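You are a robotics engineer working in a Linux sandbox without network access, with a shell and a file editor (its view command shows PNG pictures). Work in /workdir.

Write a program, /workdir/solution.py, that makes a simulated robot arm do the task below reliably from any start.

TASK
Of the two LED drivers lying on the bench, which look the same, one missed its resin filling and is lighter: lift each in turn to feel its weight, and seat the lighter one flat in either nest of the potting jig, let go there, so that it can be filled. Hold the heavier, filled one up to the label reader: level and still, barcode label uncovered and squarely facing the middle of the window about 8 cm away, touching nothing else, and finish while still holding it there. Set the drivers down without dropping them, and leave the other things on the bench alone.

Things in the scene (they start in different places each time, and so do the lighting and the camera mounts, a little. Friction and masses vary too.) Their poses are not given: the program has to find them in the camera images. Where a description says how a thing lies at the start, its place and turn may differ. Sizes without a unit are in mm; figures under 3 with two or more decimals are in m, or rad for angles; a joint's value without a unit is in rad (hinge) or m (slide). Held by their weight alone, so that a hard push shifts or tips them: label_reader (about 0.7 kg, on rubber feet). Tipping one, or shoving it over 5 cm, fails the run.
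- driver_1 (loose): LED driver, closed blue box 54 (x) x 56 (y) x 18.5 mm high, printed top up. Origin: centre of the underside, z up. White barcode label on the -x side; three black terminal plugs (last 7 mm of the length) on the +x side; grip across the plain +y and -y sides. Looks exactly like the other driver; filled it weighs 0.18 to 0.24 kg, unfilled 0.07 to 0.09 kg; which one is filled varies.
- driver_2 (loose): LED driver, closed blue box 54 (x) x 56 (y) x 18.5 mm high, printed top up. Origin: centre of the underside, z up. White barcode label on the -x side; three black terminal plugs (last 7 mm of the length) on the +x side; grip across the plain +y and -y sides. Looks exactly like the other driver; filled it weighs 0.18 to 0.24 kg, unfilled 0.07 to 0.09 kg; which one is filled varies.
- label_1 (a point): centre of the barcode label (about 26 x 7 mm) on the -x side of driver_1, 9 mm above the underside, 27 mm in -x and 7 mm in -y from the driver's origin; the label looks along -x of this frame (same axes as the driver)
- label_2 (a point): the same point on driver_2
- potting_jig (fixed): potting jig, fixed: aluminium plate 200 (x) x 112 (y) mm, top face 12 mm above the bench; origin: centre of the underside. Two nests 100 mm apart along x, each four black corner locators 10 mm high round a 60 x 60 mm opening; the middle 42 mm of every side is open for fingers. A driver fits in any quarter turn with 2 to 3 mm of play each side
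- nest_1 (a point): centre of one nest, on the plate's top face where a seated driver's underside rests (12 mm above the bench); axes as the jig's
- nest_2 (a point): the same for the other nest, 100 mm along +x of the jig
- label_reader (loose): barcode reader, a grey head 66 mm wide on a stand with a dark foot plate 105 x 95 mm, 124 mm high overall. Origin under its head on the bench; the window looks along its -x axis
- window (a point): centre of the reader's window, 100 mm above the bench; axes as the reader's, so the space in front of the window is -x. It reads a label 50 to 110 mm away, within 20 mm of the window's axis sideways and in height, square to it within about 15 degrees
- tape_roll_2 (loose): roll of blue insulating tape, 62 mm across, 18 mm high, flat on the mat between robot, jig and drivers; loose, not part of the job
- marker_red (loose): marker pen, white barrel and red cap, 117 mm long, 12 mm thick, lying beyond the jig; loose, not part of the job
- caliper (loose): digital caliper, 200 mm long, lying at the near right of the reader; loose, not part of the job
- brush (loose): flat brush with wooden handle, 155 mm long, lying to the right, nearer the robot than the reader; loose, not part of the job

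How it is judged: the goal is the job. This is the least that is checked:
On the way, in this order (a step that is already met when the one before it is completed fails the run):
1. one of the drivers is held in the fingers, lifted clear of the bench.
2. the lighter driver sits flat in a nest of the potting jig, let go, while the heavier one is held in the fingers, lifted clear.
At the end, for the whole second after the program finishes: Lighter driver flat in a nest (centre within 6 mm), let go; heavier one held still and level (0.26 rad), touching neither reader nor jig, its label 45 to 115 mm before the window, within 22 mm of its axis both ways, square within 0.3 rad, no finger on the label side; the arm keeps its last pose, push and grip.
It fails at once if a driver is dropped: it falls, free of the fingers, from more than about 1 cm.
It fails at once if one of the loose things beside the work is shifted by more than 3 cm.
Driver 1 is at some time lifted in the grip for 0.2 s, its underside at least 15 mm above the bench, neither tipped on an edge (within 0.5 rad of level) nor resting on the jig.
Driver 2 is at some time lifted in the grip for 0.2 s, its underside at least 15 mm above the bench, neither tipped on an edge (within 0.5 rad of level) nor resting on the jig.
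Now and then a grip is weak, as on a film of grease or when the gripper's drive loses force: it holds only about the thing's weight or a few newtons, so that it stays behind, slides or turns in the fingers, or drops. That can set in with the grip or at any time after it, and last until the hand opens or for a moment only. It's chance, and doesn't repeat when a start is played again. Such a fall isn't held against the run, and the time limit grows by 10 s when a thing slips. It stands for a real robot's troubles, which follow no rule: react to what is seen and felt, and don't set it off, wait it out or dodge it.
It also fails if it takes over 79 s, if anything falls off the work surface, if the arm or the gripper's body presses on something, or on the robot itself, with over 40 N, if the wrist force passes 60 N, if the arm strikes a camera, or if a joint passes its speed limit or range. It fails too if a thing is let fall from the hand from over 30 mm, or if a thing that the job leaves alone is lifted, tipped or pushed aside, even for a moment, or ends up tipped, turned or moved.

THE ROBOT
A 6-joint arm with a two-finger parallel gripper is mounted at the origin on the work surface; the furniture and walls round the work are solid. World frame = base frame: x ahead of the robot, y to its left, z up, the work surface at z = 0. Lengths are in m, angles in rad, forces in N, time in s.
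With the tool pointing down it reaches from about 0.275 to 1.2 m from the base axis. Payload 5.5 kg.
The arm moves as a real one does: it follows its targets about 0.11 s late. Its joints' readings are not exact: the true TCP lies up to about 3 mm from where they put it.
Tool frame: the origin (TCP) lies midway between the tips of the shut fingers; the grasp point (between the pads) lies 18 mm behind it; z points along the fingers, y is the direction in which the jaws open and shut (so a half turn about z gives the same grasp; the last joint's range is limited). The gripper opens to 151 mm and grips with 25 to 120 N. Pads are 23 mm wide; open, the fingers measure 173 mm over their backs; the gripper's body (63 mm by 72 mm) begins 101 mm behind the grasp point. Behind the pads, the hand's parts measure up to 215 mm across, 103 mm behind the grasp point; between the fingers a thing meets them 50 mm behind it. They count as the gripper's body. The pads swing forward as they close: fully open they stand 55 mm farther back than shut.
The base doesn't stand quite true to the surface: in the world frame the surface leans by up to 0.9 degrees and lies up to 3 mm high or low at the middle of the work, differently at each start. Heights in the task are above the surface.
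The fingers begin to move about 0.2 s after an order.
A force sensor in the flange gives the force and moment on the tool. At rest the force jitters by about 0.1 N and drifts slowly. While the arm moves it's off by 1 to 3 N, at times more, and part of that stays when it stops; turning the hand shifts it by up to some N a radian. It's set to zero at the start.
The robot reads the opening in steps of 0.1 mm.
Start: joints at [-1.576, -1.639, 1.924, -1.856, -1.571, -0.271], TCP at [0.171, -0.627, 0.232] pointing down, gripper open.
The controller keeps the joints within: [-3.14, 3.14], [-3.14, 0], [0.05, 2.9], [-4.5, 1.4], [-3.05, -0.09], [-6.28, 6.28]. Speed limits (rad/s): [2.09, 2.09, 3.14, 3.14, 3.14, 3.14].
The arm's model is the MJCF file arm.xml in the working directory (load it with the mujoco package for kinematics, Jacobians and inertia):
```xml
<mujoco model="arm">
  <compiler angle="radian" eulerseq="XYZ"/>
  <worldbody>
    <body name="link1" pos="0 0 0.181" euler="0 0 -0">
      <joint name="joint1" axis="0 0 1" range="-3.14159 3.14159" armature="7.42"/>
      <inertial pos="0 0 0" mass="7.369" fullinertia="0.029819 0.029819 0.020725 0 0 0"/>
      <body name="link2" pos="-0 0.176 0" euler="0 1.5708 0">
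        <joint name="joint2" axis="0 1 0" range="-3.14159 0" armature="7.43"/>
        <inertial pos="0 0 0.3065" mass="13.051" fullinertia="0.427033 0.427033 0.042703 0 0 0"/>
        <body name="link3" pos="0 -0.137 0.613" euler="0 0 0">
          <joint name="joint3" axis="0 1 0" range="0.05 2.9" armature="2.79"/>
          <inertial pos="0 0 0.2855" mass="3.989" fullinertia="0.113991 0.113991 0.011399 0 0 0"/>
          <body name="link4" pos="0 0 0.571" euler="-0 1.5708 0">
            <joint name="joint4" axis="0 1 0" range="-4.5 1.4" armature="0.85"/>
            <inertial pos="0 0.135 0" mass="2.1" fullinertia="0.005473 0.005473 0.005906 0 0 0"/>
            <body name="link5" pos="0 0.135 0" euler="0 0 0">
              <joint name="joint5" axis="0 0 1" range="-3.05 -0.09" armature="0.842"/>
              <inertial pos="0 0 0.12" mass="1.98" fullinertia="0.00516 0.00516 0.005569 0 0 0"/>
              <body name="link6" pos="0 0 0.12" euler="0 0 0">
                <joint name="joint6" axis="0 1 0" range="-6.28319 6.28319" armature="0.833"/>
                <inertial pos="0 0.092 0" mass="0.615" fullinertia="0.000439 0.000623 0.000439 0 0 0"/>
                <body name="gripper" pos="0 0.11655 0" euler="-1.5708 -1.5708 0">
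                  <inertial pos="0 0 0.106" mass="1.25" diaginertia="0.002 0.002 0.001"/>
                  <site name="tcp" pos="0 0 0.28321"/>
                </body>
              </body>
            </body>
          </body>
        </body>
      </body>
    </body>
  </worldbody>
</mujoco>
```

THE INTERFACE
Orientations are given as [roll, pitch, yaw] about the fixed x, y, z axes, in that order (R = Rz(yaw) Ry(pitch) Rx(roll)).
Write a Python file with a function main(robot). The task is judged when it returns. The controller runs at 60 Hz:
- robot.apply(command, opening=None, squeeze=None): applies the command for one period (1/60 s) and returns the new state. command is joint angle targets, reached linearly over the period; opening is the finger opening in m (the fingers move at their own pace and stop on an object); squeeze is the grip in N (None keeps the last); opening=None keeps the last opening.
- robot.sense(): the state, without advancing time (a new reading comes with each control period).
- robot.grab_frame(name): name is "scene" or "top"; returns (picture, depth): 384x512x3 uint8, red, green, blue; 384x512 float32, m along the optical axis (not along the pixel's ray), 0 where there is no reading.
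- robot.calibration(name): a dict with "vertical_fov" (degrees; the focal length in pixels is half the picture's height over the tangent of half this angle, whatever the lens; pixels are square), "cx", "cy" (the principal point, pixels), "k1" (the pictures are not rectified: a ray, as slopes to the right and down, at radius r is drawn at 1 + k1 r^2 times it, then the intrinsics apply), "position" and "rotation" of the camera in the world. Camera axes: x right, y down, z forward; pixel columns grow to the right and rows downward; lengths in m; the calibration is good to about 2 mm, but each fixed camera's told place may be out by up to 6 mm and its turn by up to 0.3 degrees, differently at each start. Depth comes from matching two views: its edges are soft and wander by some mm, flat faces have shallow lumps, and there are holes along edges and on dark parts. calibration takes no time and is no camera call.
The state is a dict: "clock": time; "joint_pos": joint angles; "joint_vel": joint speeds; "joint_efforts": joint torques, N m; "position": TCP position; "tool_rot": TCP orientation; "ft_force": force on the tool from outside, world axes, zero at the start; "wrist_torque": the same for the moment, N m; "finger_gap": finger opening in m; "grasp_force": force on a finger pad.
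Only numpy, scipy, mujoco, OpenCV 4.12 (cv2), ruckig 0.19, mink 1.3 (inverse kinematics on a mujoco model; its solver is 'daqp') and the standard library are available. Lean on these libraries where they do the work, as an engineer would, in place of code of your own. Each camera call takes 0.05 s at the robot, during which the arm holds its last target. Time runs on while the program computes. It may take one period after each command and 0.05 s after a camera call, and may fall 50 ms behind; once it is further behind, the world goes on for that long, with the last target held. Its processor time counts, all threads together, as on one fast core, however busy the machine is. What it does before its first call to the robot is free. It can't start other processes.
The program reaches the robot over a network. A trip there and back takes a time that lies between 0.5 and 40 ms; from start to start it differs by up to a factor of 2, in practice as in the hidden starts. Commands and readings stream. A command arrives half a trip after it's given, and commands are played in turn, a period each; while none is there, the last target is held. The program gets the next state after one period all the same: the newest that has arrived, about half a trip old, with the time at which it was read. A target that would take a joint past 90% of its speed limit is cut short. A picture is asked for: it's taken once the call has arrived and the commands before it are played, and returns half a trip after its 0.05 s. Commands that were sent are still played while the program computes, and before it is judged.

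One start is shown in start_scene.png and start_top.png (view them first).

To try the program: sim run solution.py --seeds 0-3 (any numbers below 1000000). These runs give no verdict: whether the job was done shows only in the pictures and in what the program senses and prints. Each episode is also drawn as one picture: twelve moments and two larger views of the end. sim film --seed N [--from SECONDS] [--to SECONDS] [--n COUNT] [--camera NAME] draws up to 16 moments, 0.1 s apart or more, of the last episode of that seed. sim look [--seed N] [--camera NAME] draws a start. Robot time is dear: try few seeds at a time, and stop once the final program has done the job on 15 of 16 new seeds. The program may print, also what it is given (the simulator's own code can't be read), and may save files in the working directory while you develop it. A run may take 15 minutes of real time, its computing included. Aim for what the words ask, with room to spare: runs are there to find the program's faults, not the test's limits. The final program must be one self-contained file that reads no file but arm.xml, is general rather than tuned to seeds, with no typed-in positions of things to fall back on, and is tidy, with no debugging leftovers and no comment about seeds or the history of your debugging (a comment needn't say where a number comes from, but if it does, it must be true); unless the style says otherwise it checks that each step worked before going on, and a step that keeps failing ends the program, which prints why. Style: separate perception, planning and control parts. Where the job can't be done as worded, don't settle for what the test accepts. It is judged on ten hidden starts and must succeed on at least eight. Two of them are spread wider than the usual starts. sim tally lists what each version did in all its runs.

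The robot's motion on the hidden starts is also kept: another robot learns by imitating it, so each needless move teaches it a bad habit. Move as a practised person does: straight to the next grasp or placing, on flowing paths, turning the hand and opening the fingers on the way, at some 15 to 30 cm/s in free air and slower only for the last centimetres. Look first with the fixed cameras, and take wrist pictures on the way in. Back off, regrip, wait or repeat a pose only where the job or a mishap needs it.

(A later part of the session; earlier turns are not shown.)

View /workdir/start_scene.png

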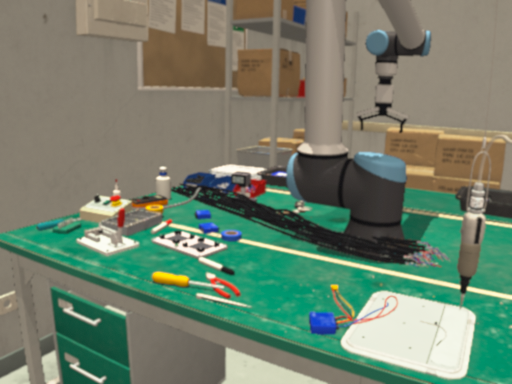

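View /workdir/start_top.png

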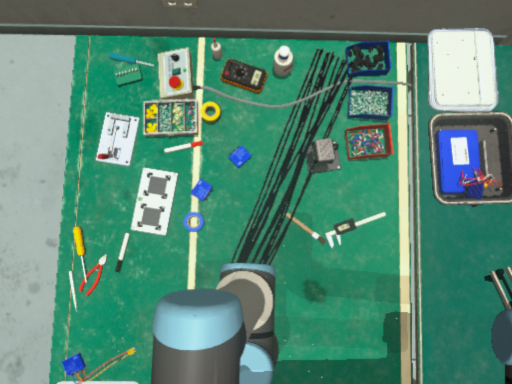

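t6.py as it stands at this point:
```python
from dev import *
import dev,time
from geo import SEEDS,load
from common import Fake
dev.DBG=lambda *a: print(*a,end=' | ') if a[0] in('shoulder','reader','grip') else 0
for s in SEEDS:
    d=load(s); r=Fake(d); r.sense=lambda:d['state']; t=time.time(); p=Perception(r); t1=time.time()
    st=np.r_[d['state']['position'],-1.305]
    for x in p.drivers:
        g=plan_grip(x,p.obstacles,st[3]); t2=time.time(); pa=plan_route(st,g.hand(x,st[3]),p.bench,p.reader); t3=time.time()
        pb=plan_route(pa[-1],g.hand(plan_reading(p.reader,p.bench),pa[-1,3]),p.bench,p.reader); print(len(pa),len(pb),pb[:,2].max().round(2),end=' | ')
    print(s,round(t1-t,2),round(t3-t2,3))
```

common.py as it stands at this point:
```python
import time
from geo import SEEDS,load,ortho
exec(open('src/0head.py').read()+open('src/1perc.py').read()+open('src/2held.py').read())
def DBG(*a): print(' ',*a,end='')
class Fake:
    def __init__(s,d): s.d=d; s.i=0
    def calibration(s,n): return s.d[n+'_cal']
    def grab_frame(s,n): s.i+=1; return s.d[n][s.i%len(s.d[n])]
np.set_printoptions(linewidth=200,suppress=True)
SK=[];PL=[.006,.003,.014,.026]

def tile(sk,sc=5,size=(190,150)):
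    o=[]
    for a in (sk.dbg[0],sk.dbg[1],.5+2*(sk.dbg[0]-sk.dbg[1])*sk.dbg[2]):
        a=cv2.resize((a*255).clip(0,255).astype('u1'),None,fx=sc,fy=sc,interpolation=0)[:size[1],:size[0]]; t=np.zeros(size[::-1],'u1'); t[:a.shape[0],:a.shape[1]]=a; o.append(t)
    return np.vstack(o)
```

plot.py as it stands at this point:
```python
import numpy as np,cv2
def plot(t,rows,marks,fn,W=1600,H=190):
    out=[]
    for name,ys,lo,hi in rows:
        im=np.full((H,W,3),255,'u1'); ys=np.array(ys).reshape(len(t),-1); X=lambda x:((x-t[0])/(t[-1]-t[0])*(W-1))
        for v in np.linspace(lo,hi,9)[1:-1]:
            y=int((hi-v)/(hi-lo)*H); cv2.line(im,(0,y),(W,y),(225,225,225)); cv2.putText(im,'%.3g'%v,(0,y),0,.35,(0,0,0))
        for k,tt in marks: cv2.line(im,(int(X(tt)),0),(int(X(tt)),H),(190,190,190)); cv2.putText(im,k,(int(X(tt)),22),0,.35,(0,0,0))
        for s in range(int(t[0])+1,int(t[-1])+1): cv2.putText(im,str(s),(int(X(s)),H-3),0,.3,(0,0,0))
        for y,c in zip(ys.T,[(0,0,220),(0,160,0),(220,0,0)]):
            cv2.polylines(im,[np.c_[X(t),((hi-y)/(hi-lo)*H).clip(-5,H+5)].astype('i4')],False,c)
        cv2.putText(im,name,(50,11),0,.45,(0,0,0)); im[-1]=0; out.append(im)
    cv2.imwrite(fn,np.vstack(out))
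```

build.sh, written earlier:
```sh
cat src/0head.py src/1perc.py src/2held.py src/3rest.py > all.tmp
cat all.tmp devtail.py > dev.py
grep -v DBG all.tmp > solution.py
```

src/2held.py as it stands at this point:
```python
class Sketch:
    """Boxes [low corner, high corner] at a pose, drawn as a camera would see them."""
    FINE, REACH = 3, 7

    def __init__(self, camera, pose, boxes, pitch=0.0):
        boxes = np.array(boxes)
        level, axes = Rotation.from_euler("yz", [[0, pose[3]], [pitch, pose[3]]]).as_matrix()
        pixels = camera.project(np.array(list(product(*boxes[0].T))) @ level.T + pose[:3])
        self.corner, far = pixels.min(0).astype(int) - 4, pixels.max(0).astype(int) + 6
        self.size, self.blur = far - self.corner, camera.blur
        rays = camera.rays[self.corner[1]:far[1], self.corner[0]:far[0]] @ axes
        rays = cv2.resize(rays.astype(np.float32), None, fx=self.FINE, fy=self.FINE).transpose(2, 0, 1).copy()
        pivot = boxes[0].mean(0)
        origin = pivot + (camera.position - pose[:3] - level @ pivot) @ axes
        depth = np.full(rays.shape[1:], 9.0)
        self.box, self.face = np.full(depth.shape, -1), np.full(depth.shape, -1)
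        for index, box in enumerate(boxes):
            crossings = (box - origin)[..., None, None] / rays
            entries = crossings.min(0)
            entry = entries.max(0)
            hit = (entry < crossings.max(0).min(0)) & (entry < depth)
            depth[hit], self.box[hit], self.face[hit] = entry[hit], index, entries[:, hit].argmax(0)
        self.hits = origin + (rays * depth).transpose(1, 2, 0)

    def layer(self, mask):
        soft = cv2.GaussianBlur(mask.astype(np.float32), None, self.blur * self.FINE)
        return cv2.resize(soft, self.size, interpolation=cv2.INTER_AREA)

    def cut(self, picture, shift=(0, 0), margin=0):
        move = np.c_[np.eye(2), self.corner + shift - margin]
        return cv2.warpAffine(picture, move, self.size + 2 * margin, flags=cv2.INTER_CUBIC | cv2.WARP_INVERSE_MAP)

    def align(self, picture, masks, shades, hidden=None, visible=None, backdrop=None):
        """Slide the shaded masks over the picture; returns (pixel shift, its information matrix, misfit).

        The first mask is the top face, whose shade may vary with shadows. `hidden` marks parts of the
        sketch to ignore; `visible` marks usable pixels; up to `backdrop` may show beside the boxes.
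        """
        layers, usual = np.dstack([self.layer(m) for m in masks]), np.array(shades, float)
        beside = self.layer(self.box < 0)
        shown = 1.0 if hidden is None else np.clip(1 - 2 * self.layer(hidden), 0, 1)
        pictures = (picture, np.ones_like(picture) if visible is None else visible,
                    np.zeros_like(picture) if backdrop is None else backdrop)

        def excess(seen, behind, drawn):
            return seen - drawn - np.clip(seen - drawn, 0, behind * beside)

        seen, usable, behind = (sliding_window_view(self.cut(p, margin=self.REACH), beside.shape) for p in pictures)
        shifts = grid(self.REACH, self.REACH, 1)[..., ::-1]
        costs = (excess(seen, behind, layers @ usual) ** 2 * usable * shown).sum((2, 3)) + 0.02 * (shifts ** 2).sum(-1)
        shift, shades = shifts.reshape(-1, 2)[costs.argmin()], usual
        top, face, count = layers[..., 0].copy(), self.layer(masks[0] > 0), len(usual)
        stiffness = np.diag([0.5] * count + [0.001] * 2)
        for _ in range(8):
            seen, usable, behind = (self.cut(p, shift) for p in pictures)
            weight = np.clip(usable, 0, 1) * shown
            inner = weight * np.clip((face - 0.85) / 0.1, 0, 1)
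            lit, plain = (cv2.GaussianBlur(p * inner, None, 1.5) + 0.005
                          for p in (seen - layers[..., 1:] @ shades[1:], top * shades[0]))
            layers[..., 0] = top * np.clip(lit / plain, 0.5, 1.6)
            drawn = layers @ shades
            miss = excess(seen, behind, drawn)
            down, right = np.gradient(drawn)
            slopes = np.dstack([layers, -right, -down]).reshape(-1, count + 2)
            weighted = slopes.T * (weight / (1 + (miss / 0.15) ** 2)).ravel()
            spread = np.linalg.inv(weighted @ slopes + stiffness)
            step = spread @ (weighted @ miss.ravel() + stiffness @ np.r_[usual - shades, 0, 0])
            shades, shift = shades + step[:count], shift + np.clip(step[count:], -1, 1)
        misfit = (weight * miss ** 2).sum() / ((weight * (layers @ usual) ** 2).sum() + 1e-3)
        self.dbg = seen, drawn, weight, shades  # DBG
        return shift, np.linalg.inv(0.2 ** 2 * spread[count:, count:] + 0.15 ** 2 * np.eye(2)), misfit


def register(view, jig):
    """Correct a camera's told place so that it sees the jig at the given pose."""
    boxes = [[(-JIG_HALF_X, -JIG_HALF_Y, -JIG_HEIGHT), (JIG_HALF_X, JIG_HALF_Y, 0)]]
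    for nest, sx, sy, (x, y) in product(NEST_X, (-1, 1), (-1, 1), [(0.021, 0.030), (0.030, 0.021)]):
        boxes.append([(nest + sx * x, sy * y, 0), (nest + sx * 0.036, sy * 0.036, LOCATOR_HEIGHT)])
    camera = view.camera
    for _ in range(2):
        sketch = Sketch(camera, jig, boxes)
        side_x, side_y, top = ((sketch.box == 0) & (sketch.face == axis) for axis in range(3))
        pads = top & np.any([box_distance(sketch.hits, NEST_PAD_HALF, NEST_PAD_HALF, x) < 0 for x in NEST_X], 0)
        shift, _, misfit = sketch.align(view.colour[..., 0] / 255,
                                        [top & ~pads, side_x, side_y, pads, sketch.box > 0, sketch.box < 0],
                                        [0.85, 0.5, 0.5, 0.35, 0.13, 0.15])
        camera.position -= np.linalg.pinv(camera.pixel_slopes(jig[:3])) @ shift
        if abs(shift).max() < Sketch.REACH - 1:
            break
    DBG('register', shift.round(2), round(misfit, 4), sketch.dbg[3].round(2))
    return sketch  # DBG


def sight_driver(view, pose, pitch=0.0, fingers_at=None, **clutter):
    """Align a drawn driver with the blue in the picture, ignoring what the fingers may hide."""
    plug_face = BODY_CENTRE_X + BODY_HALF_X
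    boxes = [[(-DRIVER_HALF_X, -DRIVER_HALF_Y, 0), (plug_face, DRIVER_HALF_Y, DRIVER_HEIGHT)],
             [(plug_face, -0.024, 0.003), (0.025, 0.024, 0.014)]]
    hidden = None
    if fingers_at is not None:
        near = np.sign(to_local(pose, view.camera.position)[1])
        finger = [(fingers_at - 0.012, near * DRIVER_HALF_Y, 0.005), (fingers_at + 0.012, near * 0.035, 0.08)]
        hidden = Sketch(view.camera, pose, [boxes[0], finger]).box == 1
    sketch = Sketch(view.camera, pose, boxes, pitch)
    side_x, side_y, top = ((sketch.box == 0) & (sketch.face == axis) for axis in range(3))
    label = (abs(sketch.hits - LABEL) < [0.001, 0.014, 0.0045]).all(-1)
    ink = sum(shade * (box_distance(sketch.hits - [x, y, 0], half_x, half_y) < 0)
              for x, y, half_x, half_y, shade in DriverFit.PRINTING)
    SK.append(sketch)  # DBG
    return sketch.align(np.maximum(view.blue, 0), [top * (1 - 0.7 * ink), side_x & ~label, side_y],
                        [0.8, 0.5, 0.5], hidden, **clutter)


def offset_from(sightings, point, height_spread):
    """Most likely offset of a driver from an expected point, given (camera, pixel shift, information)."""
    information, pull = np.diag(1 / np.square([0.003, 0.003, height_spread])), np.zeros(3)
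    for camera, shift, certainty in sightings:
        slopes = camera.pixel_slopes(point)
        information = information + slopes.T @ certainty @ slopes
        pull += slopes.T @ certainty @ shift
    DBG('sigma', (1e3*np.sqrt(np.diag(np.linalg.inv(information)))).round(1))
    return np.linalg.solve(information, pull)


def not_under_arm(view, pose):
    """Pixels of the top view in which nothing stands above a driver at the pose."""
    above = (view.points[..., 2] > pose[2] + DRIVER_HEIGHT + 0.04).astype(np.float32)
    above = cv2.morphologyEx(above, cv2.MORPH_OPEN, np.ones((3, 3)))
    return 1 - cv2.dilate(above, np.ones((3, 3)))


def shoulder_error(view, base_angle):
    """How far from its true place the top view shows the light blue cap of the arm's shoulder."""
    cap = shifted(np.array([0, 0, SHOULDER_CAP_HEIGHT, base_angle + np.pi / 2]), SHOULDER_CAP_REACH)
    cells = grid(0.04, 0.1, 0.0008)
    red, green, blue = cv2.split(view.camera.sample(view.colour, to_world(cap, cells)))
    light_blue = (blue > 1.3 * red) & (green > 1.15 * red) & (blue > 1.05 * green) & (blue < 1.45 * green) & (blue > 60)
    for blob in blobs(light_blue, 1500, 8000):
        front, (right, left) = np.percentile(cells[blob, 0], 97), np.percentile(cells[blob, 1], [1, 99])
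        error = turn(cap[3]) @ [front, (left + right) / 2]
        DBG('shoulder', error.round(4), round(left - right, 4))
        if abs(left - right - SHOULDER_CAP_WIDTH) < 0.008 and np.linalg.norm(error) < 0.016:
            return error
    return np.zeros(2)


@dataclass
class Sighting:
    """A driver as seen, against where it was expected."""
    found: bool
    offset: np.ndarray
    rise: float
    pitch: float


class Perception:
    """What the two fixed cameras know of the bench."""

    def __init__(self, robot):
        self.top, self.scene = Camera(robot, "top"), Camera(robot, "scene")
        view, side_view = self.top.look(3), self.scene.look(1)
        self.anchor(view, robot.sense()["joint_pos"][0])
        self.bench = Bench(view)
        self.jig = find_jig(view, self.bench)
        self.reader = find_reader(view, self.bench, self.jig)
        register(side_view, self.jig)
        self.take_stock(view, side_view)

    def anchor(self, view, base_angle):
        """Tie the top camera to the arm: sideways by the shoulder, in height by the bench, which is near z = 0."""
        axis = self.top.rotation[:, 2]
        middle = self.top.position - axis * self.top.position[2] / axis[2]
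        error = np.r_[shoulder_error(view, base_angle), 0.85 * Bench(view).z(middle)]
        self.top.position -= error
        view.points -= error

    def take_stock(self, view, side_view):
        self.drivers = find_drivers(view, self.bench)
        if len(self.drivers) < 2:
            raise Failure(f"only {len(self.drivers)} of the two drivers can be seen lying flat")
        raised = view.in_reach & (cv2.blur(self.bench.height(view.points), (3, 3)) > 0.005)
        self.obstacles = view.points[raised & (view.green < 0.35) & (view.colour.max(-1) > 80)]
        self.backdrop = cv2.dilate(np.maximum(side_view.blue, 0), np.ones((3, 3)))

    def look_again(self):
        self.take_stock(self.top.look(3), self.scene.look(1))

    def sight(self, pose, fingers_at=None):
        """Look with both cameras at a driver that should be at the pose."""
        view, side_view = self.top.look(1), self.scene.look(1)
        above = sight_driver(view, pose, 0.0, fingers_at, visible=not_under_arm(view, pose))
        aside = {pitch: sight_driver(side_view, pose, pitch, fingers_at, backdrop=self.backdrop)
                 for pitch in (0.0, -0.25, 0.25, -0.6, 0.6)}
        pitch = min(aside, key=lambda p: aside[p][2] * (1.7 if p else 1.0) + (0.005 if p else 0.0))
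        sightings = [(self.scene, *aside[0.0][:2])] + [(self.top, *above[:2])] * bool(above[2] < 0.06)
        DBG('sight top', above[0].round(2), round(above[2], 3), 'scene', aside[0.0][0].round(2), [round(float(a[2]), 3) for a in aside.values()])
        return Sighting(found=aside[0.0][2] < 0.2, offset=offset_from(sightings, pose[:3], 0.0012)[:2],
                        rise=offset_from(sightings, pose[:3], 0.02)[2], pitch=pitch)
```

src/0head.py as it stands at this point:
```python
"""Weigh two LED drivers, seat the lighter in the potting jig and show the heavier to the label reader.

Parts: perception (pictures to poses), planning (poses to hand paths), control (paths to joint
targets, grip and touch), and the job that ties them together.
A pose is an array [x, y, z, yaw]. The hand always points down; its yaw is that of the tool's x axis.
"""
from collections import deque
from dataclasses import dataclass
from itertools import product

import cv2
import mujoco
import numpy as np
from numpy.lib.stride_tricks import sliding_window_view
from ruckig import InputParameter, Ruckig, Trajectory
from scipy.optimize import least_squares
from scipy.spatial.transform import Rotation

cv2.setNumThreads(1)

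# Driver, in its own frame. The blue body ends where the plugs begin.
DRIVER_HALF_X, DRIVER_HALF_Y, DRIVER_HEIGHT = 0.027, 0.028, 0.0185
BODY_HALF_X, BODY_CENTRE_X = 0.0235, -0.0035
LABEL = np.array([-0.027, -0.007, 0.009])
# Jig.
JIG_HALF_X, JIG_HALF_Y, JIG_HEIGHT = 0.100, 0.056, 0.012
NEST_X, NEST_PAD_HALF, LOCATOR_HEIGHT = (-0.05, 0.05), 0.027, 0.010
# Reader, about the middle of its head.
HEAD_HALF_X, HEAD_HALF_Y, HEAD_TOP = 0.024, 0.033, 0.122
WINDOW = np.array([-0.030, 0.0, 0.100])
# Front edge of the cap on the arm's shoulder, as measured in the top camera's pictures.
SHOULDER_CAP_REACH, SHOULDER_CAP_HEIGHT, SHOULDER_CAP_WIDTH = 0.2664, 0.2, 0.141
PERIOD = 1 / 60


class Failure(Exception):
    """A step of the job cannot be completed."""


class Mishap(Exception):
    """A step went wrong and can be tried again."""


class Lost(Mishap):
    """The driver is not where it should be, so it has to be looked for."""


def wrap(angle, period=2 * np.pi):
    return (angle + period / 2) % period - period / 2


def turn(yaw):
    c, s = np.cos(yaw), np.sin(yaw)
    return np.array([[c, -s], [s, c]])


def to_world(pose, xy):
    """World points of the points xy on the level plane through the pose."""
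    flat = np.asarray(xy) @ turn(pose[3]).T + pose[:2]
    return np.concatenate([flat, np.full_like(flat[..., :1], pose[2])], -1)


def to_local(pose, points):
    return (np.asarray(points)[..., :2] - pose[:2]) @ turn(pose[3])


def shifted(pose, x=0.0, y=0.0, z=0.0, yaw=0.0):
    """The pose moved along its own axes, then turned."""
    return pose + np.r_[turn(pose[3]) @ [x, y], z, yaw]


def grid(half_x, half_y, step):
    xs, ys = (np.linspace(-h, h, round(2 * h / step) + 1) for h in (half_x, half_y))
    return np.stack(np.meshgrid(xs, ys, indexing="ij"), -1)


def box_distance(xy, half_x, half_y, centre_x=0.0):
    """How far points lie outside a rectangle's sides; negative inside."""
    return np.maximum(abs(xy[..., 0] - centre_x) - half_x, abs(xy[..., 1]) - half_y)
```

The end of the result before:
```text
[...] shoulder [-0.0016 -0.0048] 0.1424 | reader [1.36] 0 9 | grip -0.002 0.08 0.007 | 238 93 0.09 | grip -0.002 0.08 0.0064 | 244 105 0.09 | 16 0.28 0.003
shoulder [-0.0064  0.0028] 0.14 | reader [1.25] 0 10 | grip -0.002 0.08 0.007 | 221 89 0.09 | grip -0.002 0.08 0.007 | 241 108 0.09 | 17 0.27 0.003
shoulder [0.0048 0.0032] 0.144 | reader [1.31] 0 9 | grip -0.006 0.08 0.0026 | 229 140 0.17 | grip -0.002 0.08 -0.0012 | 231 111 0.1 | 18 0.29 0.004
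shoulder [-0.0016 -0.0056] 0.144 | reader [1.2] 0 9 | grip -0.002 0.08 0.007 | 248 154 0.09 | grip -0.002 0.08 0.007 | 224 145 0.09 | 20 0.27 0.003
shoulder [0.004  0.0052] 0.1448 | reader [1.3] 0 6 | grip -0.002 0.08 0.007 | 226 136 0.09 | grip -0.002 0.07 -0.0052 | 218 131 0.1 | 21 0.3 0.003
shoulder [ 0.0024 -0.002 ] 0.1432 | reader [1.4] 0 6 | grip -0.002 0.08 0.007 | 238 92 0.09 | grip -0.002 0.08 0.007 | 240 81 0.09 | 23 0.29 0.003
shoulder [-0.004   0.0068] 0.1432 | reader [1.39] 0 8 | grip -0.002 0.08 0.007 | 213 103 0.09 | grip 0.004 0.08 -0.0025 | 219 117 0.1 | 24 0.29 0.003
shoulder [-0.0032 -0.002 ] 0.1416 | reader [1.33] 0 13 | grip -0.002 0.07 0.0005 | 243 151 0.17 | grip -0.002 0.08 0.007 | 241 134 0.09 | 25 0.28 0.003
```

```bash
cd /workdir; sed -i 's/(view.green < 0.35) & (view.colour.max(-1) > 80)/(view.green < 0.35) \& ((view.colour[..., 0] > 90) | (view.blue > 0.25))/' src/2held.py; sed -i 's/0.2664, 0.2, 0.141/0.2664, 0.2, 0.143/' src/0head.py; sh build.sh; python t6.py | grep -o 'grip[^|]*' | sort | uniq -c; for s in 0 9 20; do sim run dev.py --seeds $s; done
```

```text
      1 grip -0.002 0.08 0.0064 
     33 grip -0.002 0.08 0.007 
seed 0: ran (18.19 s, 0.3 s of it while the program computed)
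  peaks (forces smoothed over 0.04 s; joint_speed as a share of its limit): {'wrist_N': 15.99, 'joint_speed': 0.66}
  printed:
    shoulder [0.0048 0.0004] 0.1448
    reader [1.24] 0 6
    register [2.5  0.45] 0.318 [1.15 0.54 0.68 0.45 0.28 0.22]
    driver 1.3 [ 0.5533 -0.0055  0.001  -0.614 ] -0.0007
    driver 4.4 [ 0.5387  0.1869  0.0027 -0.4215] 0.0004
    grip -0.002 0.08 0.007
    grasped 4.7667 0.054412 42.87860333919525 [-5.9 -0.5  5.3]
    Weighed a driver: 0.084 kg.
    sight top [0.67 0.64] 0.009 scene [ 1.4  -0.02] [0.029, 0.024, 0.207, 0.056, 0.689]
    carried 8.1 Sighting(found=np.True_, offset=array([-0.0024, -0.0023]), rise=np.float64(-0.00033866312440520435), pitch=0.0)
    land True -4.74 0.0002
    sight top [-0.03 -0.44] 0.016 scene [-0.08  0.02] [0.066, 0.069, 0.219, 0.135, 0.612]
    lies Sighting(found=np.True_, offset=array([ 0.0008, -0.0002]), rise=np.float64(-0.00027972240181534883), pitch=0.0)
    grip -0.002 0.08 0.007
    grasped 13.4417 0.054655999999999996 41.11666023715732 [-8.7 -1.6  8.3]
    Weighed a driver: 0.208 kg.
    sight top [0. 0.] 0.0 scene [-0.72  1.62] [0.018, 2.287, 0.036, 0.052, 0.089]
    carried 16.575 Sighting(found=np.True_, offset=array([-0.0007,  0.0049]), rise=np.float64(-0.006027383992294672), pitch=0.0)
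    Done: the lighter driver is in the jig and the heavier one is before the reader.
    runs/r35688.pkl 16.8667
seed 0 drawn, picture: /workdir/pics/film_20_0.png
1 run
seed 9: ran (22.17 s, 0.29 s of it while the program computed)
  peaks (forces smoothed over 0.04 s; joint_speed as a share of its limit): {'wrist_N': 17.29, 'joint_speed': 0.55}
  printed:
    shoulder [0.008  0.0024] 0.1424
    reader [1.35] 0 3
    register [0.83 0.9 ] 0.2863 [1.28 0.55 0.64 0.45 0.22 0.18]
    driver 1.6 [ 0.541   0.0567 -0.0016 -3.0299] -0.0006
    driver 1.3 [ 0.5786 -0.0772 -0.0011  2.9031] 0.0004
    grip -0.002 0.08 0.007
    grasped 5.1833 0.054534 41.10582908960964 [-2.4  3.4  8.2]
    Weighed a driver: 0.212 kg.
    land True -4.95 0.0049
    grip -0.002 0.08 0.007
    grasped 10.2 0.05429 42.588865756988525 [-2.6  3.9  6.4]
    Weighed a driver: 0.082 kg.
    sight top [-0.44  1.1 ] 0.014 scene [-0.2  0.7] [0.032, 0.048, 0.281, 0.105, 0.596]
    carried 12.95 Sighting(found=np.True_, offset=array([-0.0019,  0.002 ]), rise=np.float64(-0.0015565135545641251), pitch=0.0)
    land True -4.2 0.0012
    sight top [0.13 0.06] 0.011 scene [-0.21  0.02] [0.065, 0.061, 0.321, 0.116, 0.488]
    lies Sighting(found=np.True_, offset=array([ 0.0004, -0.0002]), rise=np.float64(-0.00020522683013321762), pitch=0.0)
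    grip -0.002 0.08 0.007
    grasped 18.3 0.05429 42.957814782857895 [-6.5 -1.5  5.9]
    sight top [0. 0.] 0.0 scene [0.06 0.73] [0.013, 0.331, 0.027, 0.06, 0.043]
    carried 20.55 Sighting(found=np.True_, offset=array([-0.0014,  0.0014]), rise=np.float64(-0.002754345950208207), pitch=0.0)
    Done: the lighter driver is in the jig and the heavier one is before the reader.
    runs/r15380.pkl 20.8417
seed 9 drawn, picture: /workdir/pics/film_21_9.png
1 run
seed 20: ran (26.55 s, 0.42 s of it while the program computed)
  peaks (forces smoothed over 0.04 s; joint_speed as a share of its limit): {'wrist_N': 17.26, 'joint_speed': 0.66}
  printed:
    shoulder [-0.0016 -0.0056] 0.144
    reader [1.19] 0 7
    register [ 1.11 -2.56] 0.3771 [0.94 0.54 0.56 0.31 0.19 0.15]
    driver 5.9 [ 0.5916  0.1582 -0.0007 -1.1322] -0.0018
    driver 5.9 [ 0.4429  0.1067 -0.0012 -1.6713] -0.0008
    grip -0.002 0.08 0.007
    grasped 4.9417 0.054412 41.900964975357056 [2.1 0.5 7.5]
    Mishap: the driver slipped out of the fingers.
    driver 1.6 [ 0.44    0.1067 -0.0012 -1.6487] -0.0013
    driver 8.6 [ 0.5913  0.1582 -0.0007 -1.1234] -0.0018
    grip -0.002 0.08 0.007
    grasped 13.2167 0.054412 42.08830654621124 [1.9 0.7 6.6]
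    Weighed a driver: 0.088 kg.
    sight top [0.72 0.81] 0.005 scene [1.54 0.85] [0.02, 0.033, 0.578, 0.134, 0.532]
    carried 15.9 Sighting(found=np.True_, offset=array([-0.003 , -0.0019]), rise=np.float64(-0.002533459461554338), pitch=0.0)
    land True -3.96 0.0004
    sight top [ 0.01 -0.37] 0.004 scene [-0.02  0.87] [0.032, 0.068, 0.501, 0.174, 0.646]
    lies Sighting(found=np.True_, offset=array([0.0006, 0.0003]), rise=np.float64(-0.0025438828704901534), pitch=0.0)
    grip -0.002 0.08 0.007
    grasped 21.4167 0.054412 42.90340214967728 [-1.7  0.7  6.4]
    Weighed a driver: 0.220 kg.
    sight top [0. 0.] 0.0 scene [0.56 0.72] [0.03, 1.586, 0.036, 0.042, 0.095]
    carried 24.9167 Sighting(found=np.True_, offset=array([-0.0025,  0.0009]), rise=np.float64(-0.002630395376629531), pitch=0.0)
    Done: the lighter driver is in the jig and the heavier one is before the reader.
    runs/r69395.pkl 25.2167
seed 20 drawn, picture: /workdir/pics/film_22_20.png
1 run
```

View /workdir/pics/film_22_20.png

```bash
cd /workdir; cat > rv.py <<'E'
import sys,pickle,dev
from dev import *
from common import tile
dev.DBG=lambda *a:0
class Play:
    def __init__(s,d): s.d=d; s.i=0; s.pics=[]
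    def calibration(s,n): return s.d['cal'][n]
    def sense(s): return s.d['log'][0]
    def grab_frame(s,n): k,f=s.d['pics'][s.i]; assert k==n; s.i+=1; return f
def crop(im,u,w,h,size): return cv2.resize(cv2.getRectSubPix(im,(w,h),tuple(u)),size,interpolation=cv2.INTER_CUBIC)[...,::-1]
if __name__=='__main__':
  rows=[]
  for f in sys.argv[1:]:
    d=pickle.load(open(f,'rb')); r=Play(d); p=Perception(r)
    i,seat,_,_=d['calls'][-2]; j,pose,a,k=d['calls'][-1]; P=lambda i:d['pics'][i][1][0]
    r.i=j; p.sight(pose,*a,**k)
    t=cv2.cvtColor(tile(SK[-5],4,(140,80)),cv2.COLOR_GRAY2BGR)
    u=p.top.project(np.array([.5,.15,0]))
    rows.append(np.hstack([crop(P(0),u,170,136,(300,240)),crop(P(j),u,170,136,(300,240)),crop(P(j+1),p.scene.project(seat[:3]),60,48,(300,240)),crop(P(j+1),p.scene.project(pose[:3])+[8,-3],80,48,(400,240)),t]))
  cv2.imwrite('pics/a.png',np.vstack(rows))
E
python rv.py runs/r35688.pkl runs/r15380.pkl runs/r69395.pkl; python - <<'E'
import pickle,numpy as np
np.set_printoptions(suppress=True,linewidth=150)
L=pickle.load(open('/workdir/runs/r69395.pkl','rb'))['log']
print(np.array([[s['clock'],s['position'][2]*1e3,s['finger_gap']*1e3,s['grasp_force'],s['ft_force'][2]] for s in L if 4.85<s['clock']<5.9]).round(2)[::2])
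E
```

View /workdir/pics/a.png

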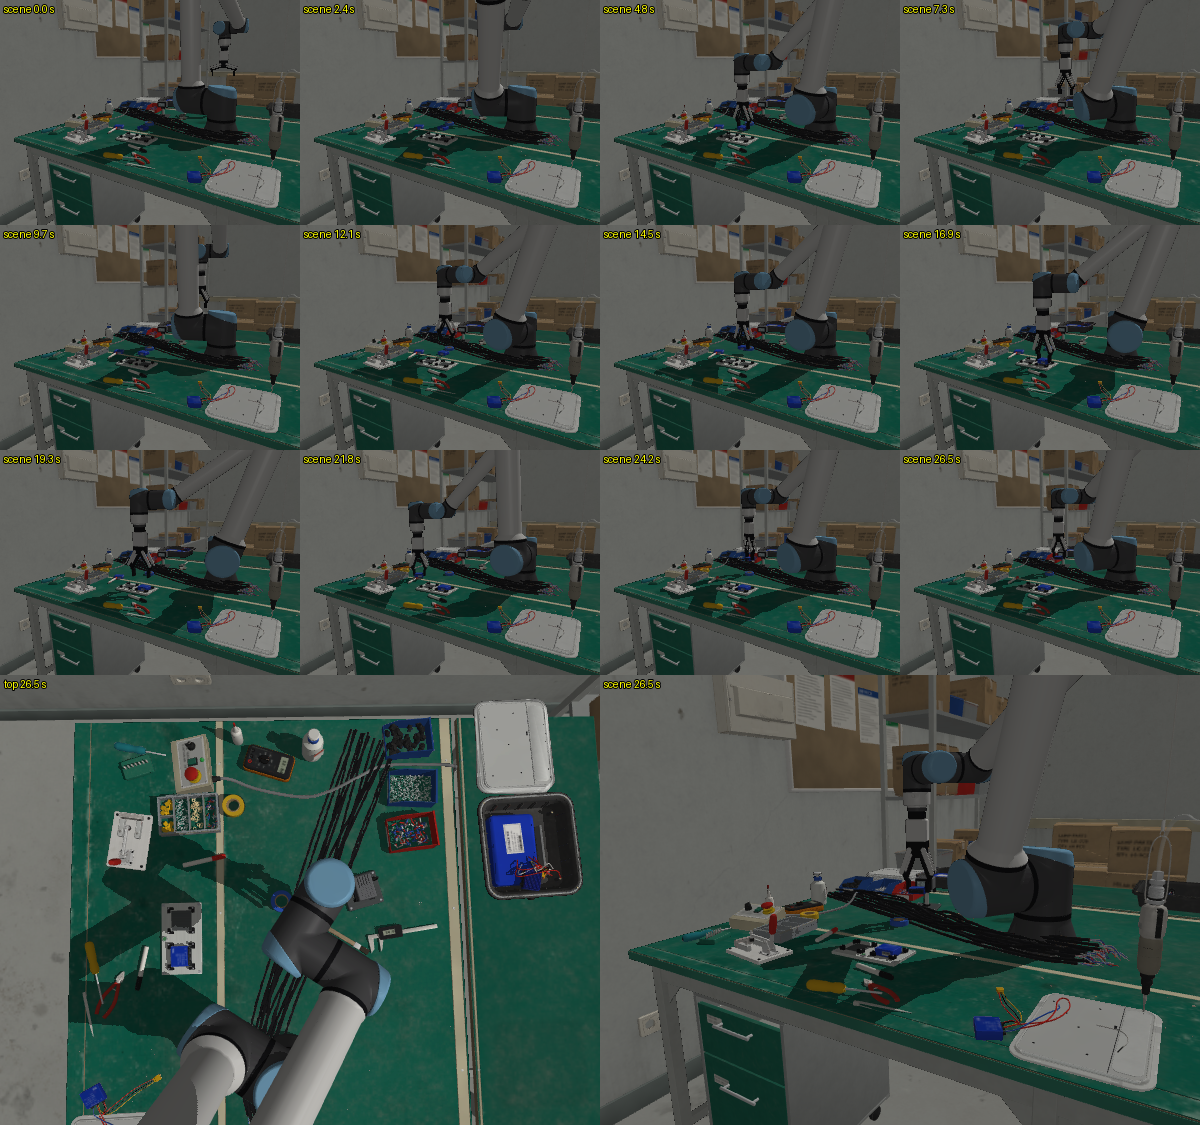

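```text
[[ 4.86  0.82 55.27 20.25 28.88]
 [ 4.89  1.23 54.41 41.96  6.81]
 [ 4.92  1.2  54.41 41.9   7.43]
 [ 4.96  1.2  54.41 41.9   7.49]
 [ 4.99  1.2  54.41 41.9   7.48]
 [ 5.03  1.2  54.41 41.9   7.48]
 [ 5.06  1.21 54.41 41.9   3.82]
 [ 5.09  1.21 54.41 42.16  2.39]
 [ 5.12  1.31 54.78 34.04 -0.62]
 [ 5.16  1.71 55.63 10.28 -0.9 ]
 [ 5.19  2.66 55.75  7.78 -0.99]
 [ 5.22  4.25 55.75  7.12 -0.44]
 [ 5.26  6.47 55.75  6.47 -1.4 ]
 [ 5.29  9.24 55.75  5.79 -0.87]
 [ 5.32 12.39 55.75  4.08 -0.54]
 [ 5.36 15.77 52.22  0.    0.79]
 [ 5.39 19.15 43.92  0.    0.62]
 [ 5.42 22.32 36.48  0.   -0.1 ]
 [ 5.46 25.08 35.14  0.    1.66]
 [ 5.49 27.32 35.01  0.    1.06]
 [ 5.52 29.06 35.01  0.    0.88]
 [ 5.56 30.39 35.01  0.    0.96]
 [ 5.59 31.38 35.01  0.    0.43]
 [ 5.62 32.06 35.01  0.    0.65]
 [ 5.66 32.47 35.01  0.    0.45]
 [ 5.69 32.67 35.01  0.    0.25]
 [ 5.72 32.76 35.01  0.   -0.03]
 [ 5.76 32.8  35.01  0.   -0.17]
 [ 5.79 32.79 35.01  0.   -0.32]
 [ 5.82 32.79 38.8   0.   -0.45]
 [ 5.86 32.78 44.04  0.   -0.3 ]
 [ 5.89 32.78 49.29  0.   -0.4 ]]
```

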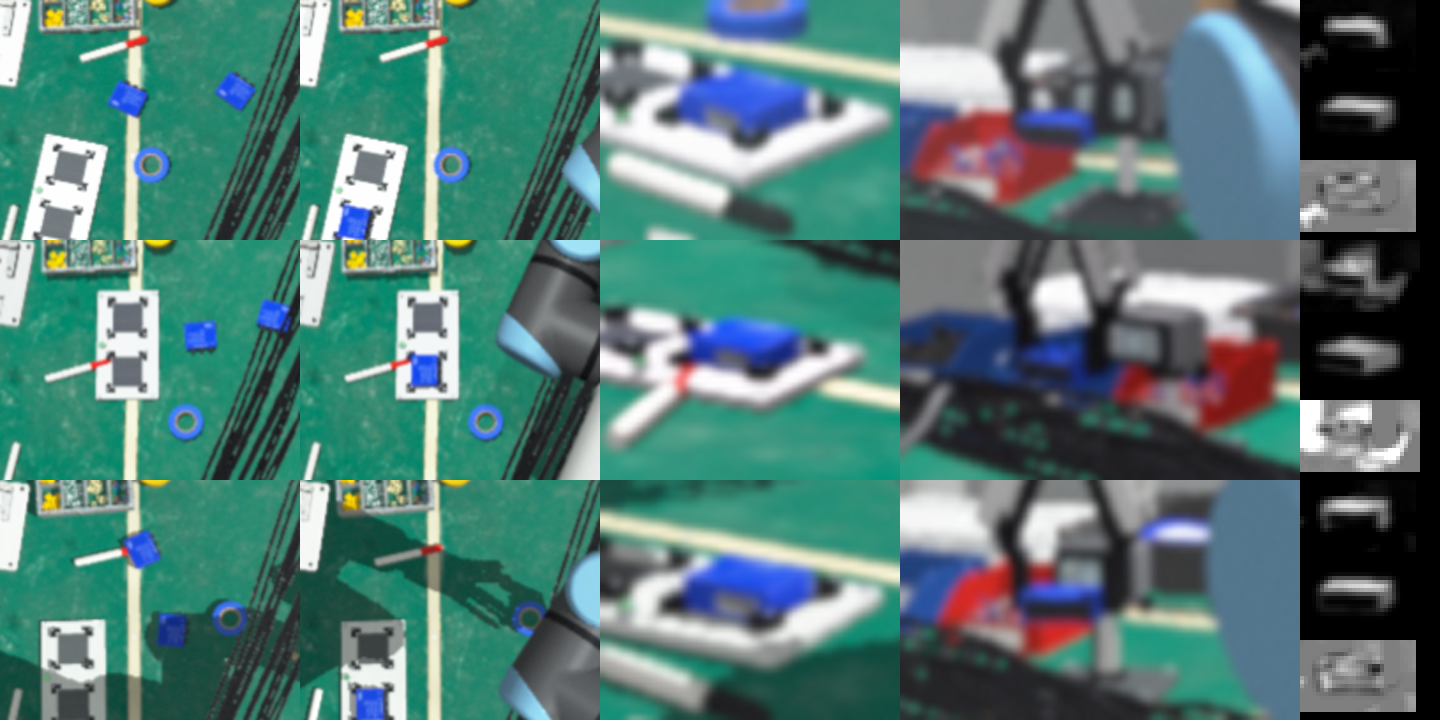

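```bash
cd /workdir; cat > lg.py <<'E'
import pickle,numpy as np,sys
from plot import plot
L=pickle.load(open(sys.argv[1],'rb'))['log']; G=lambda k:np.array([s[k] for s in L]); t=G('clock'); P=G('position')
v=np.r_[0,np.linalg.norm(np.diff(P,axis=0),axis=1)/np.maximum(np.diff(t),1e-2)]
plot(t,[('Fz',G('ft_force')[:,2],-8,24),('gap',G('finger_gap')*1e3,53,57),('grip',G('grasp_force'),0,48),('z',P[:,2],-.02,.14),('v',v,0,.4),('yaw',np.unwrap(G('tool_rot')[:,2]),-4,4)],[],'pics/b.png',H=140)
E
python lg.py runs/r15380.pkl; sim film --seed 9 --from 4.9 --to 7.9 --n 6 --camera scene
```

View /workdir/pics/b.png

```text
picture: /workdir/pics/part_0_9.png
```

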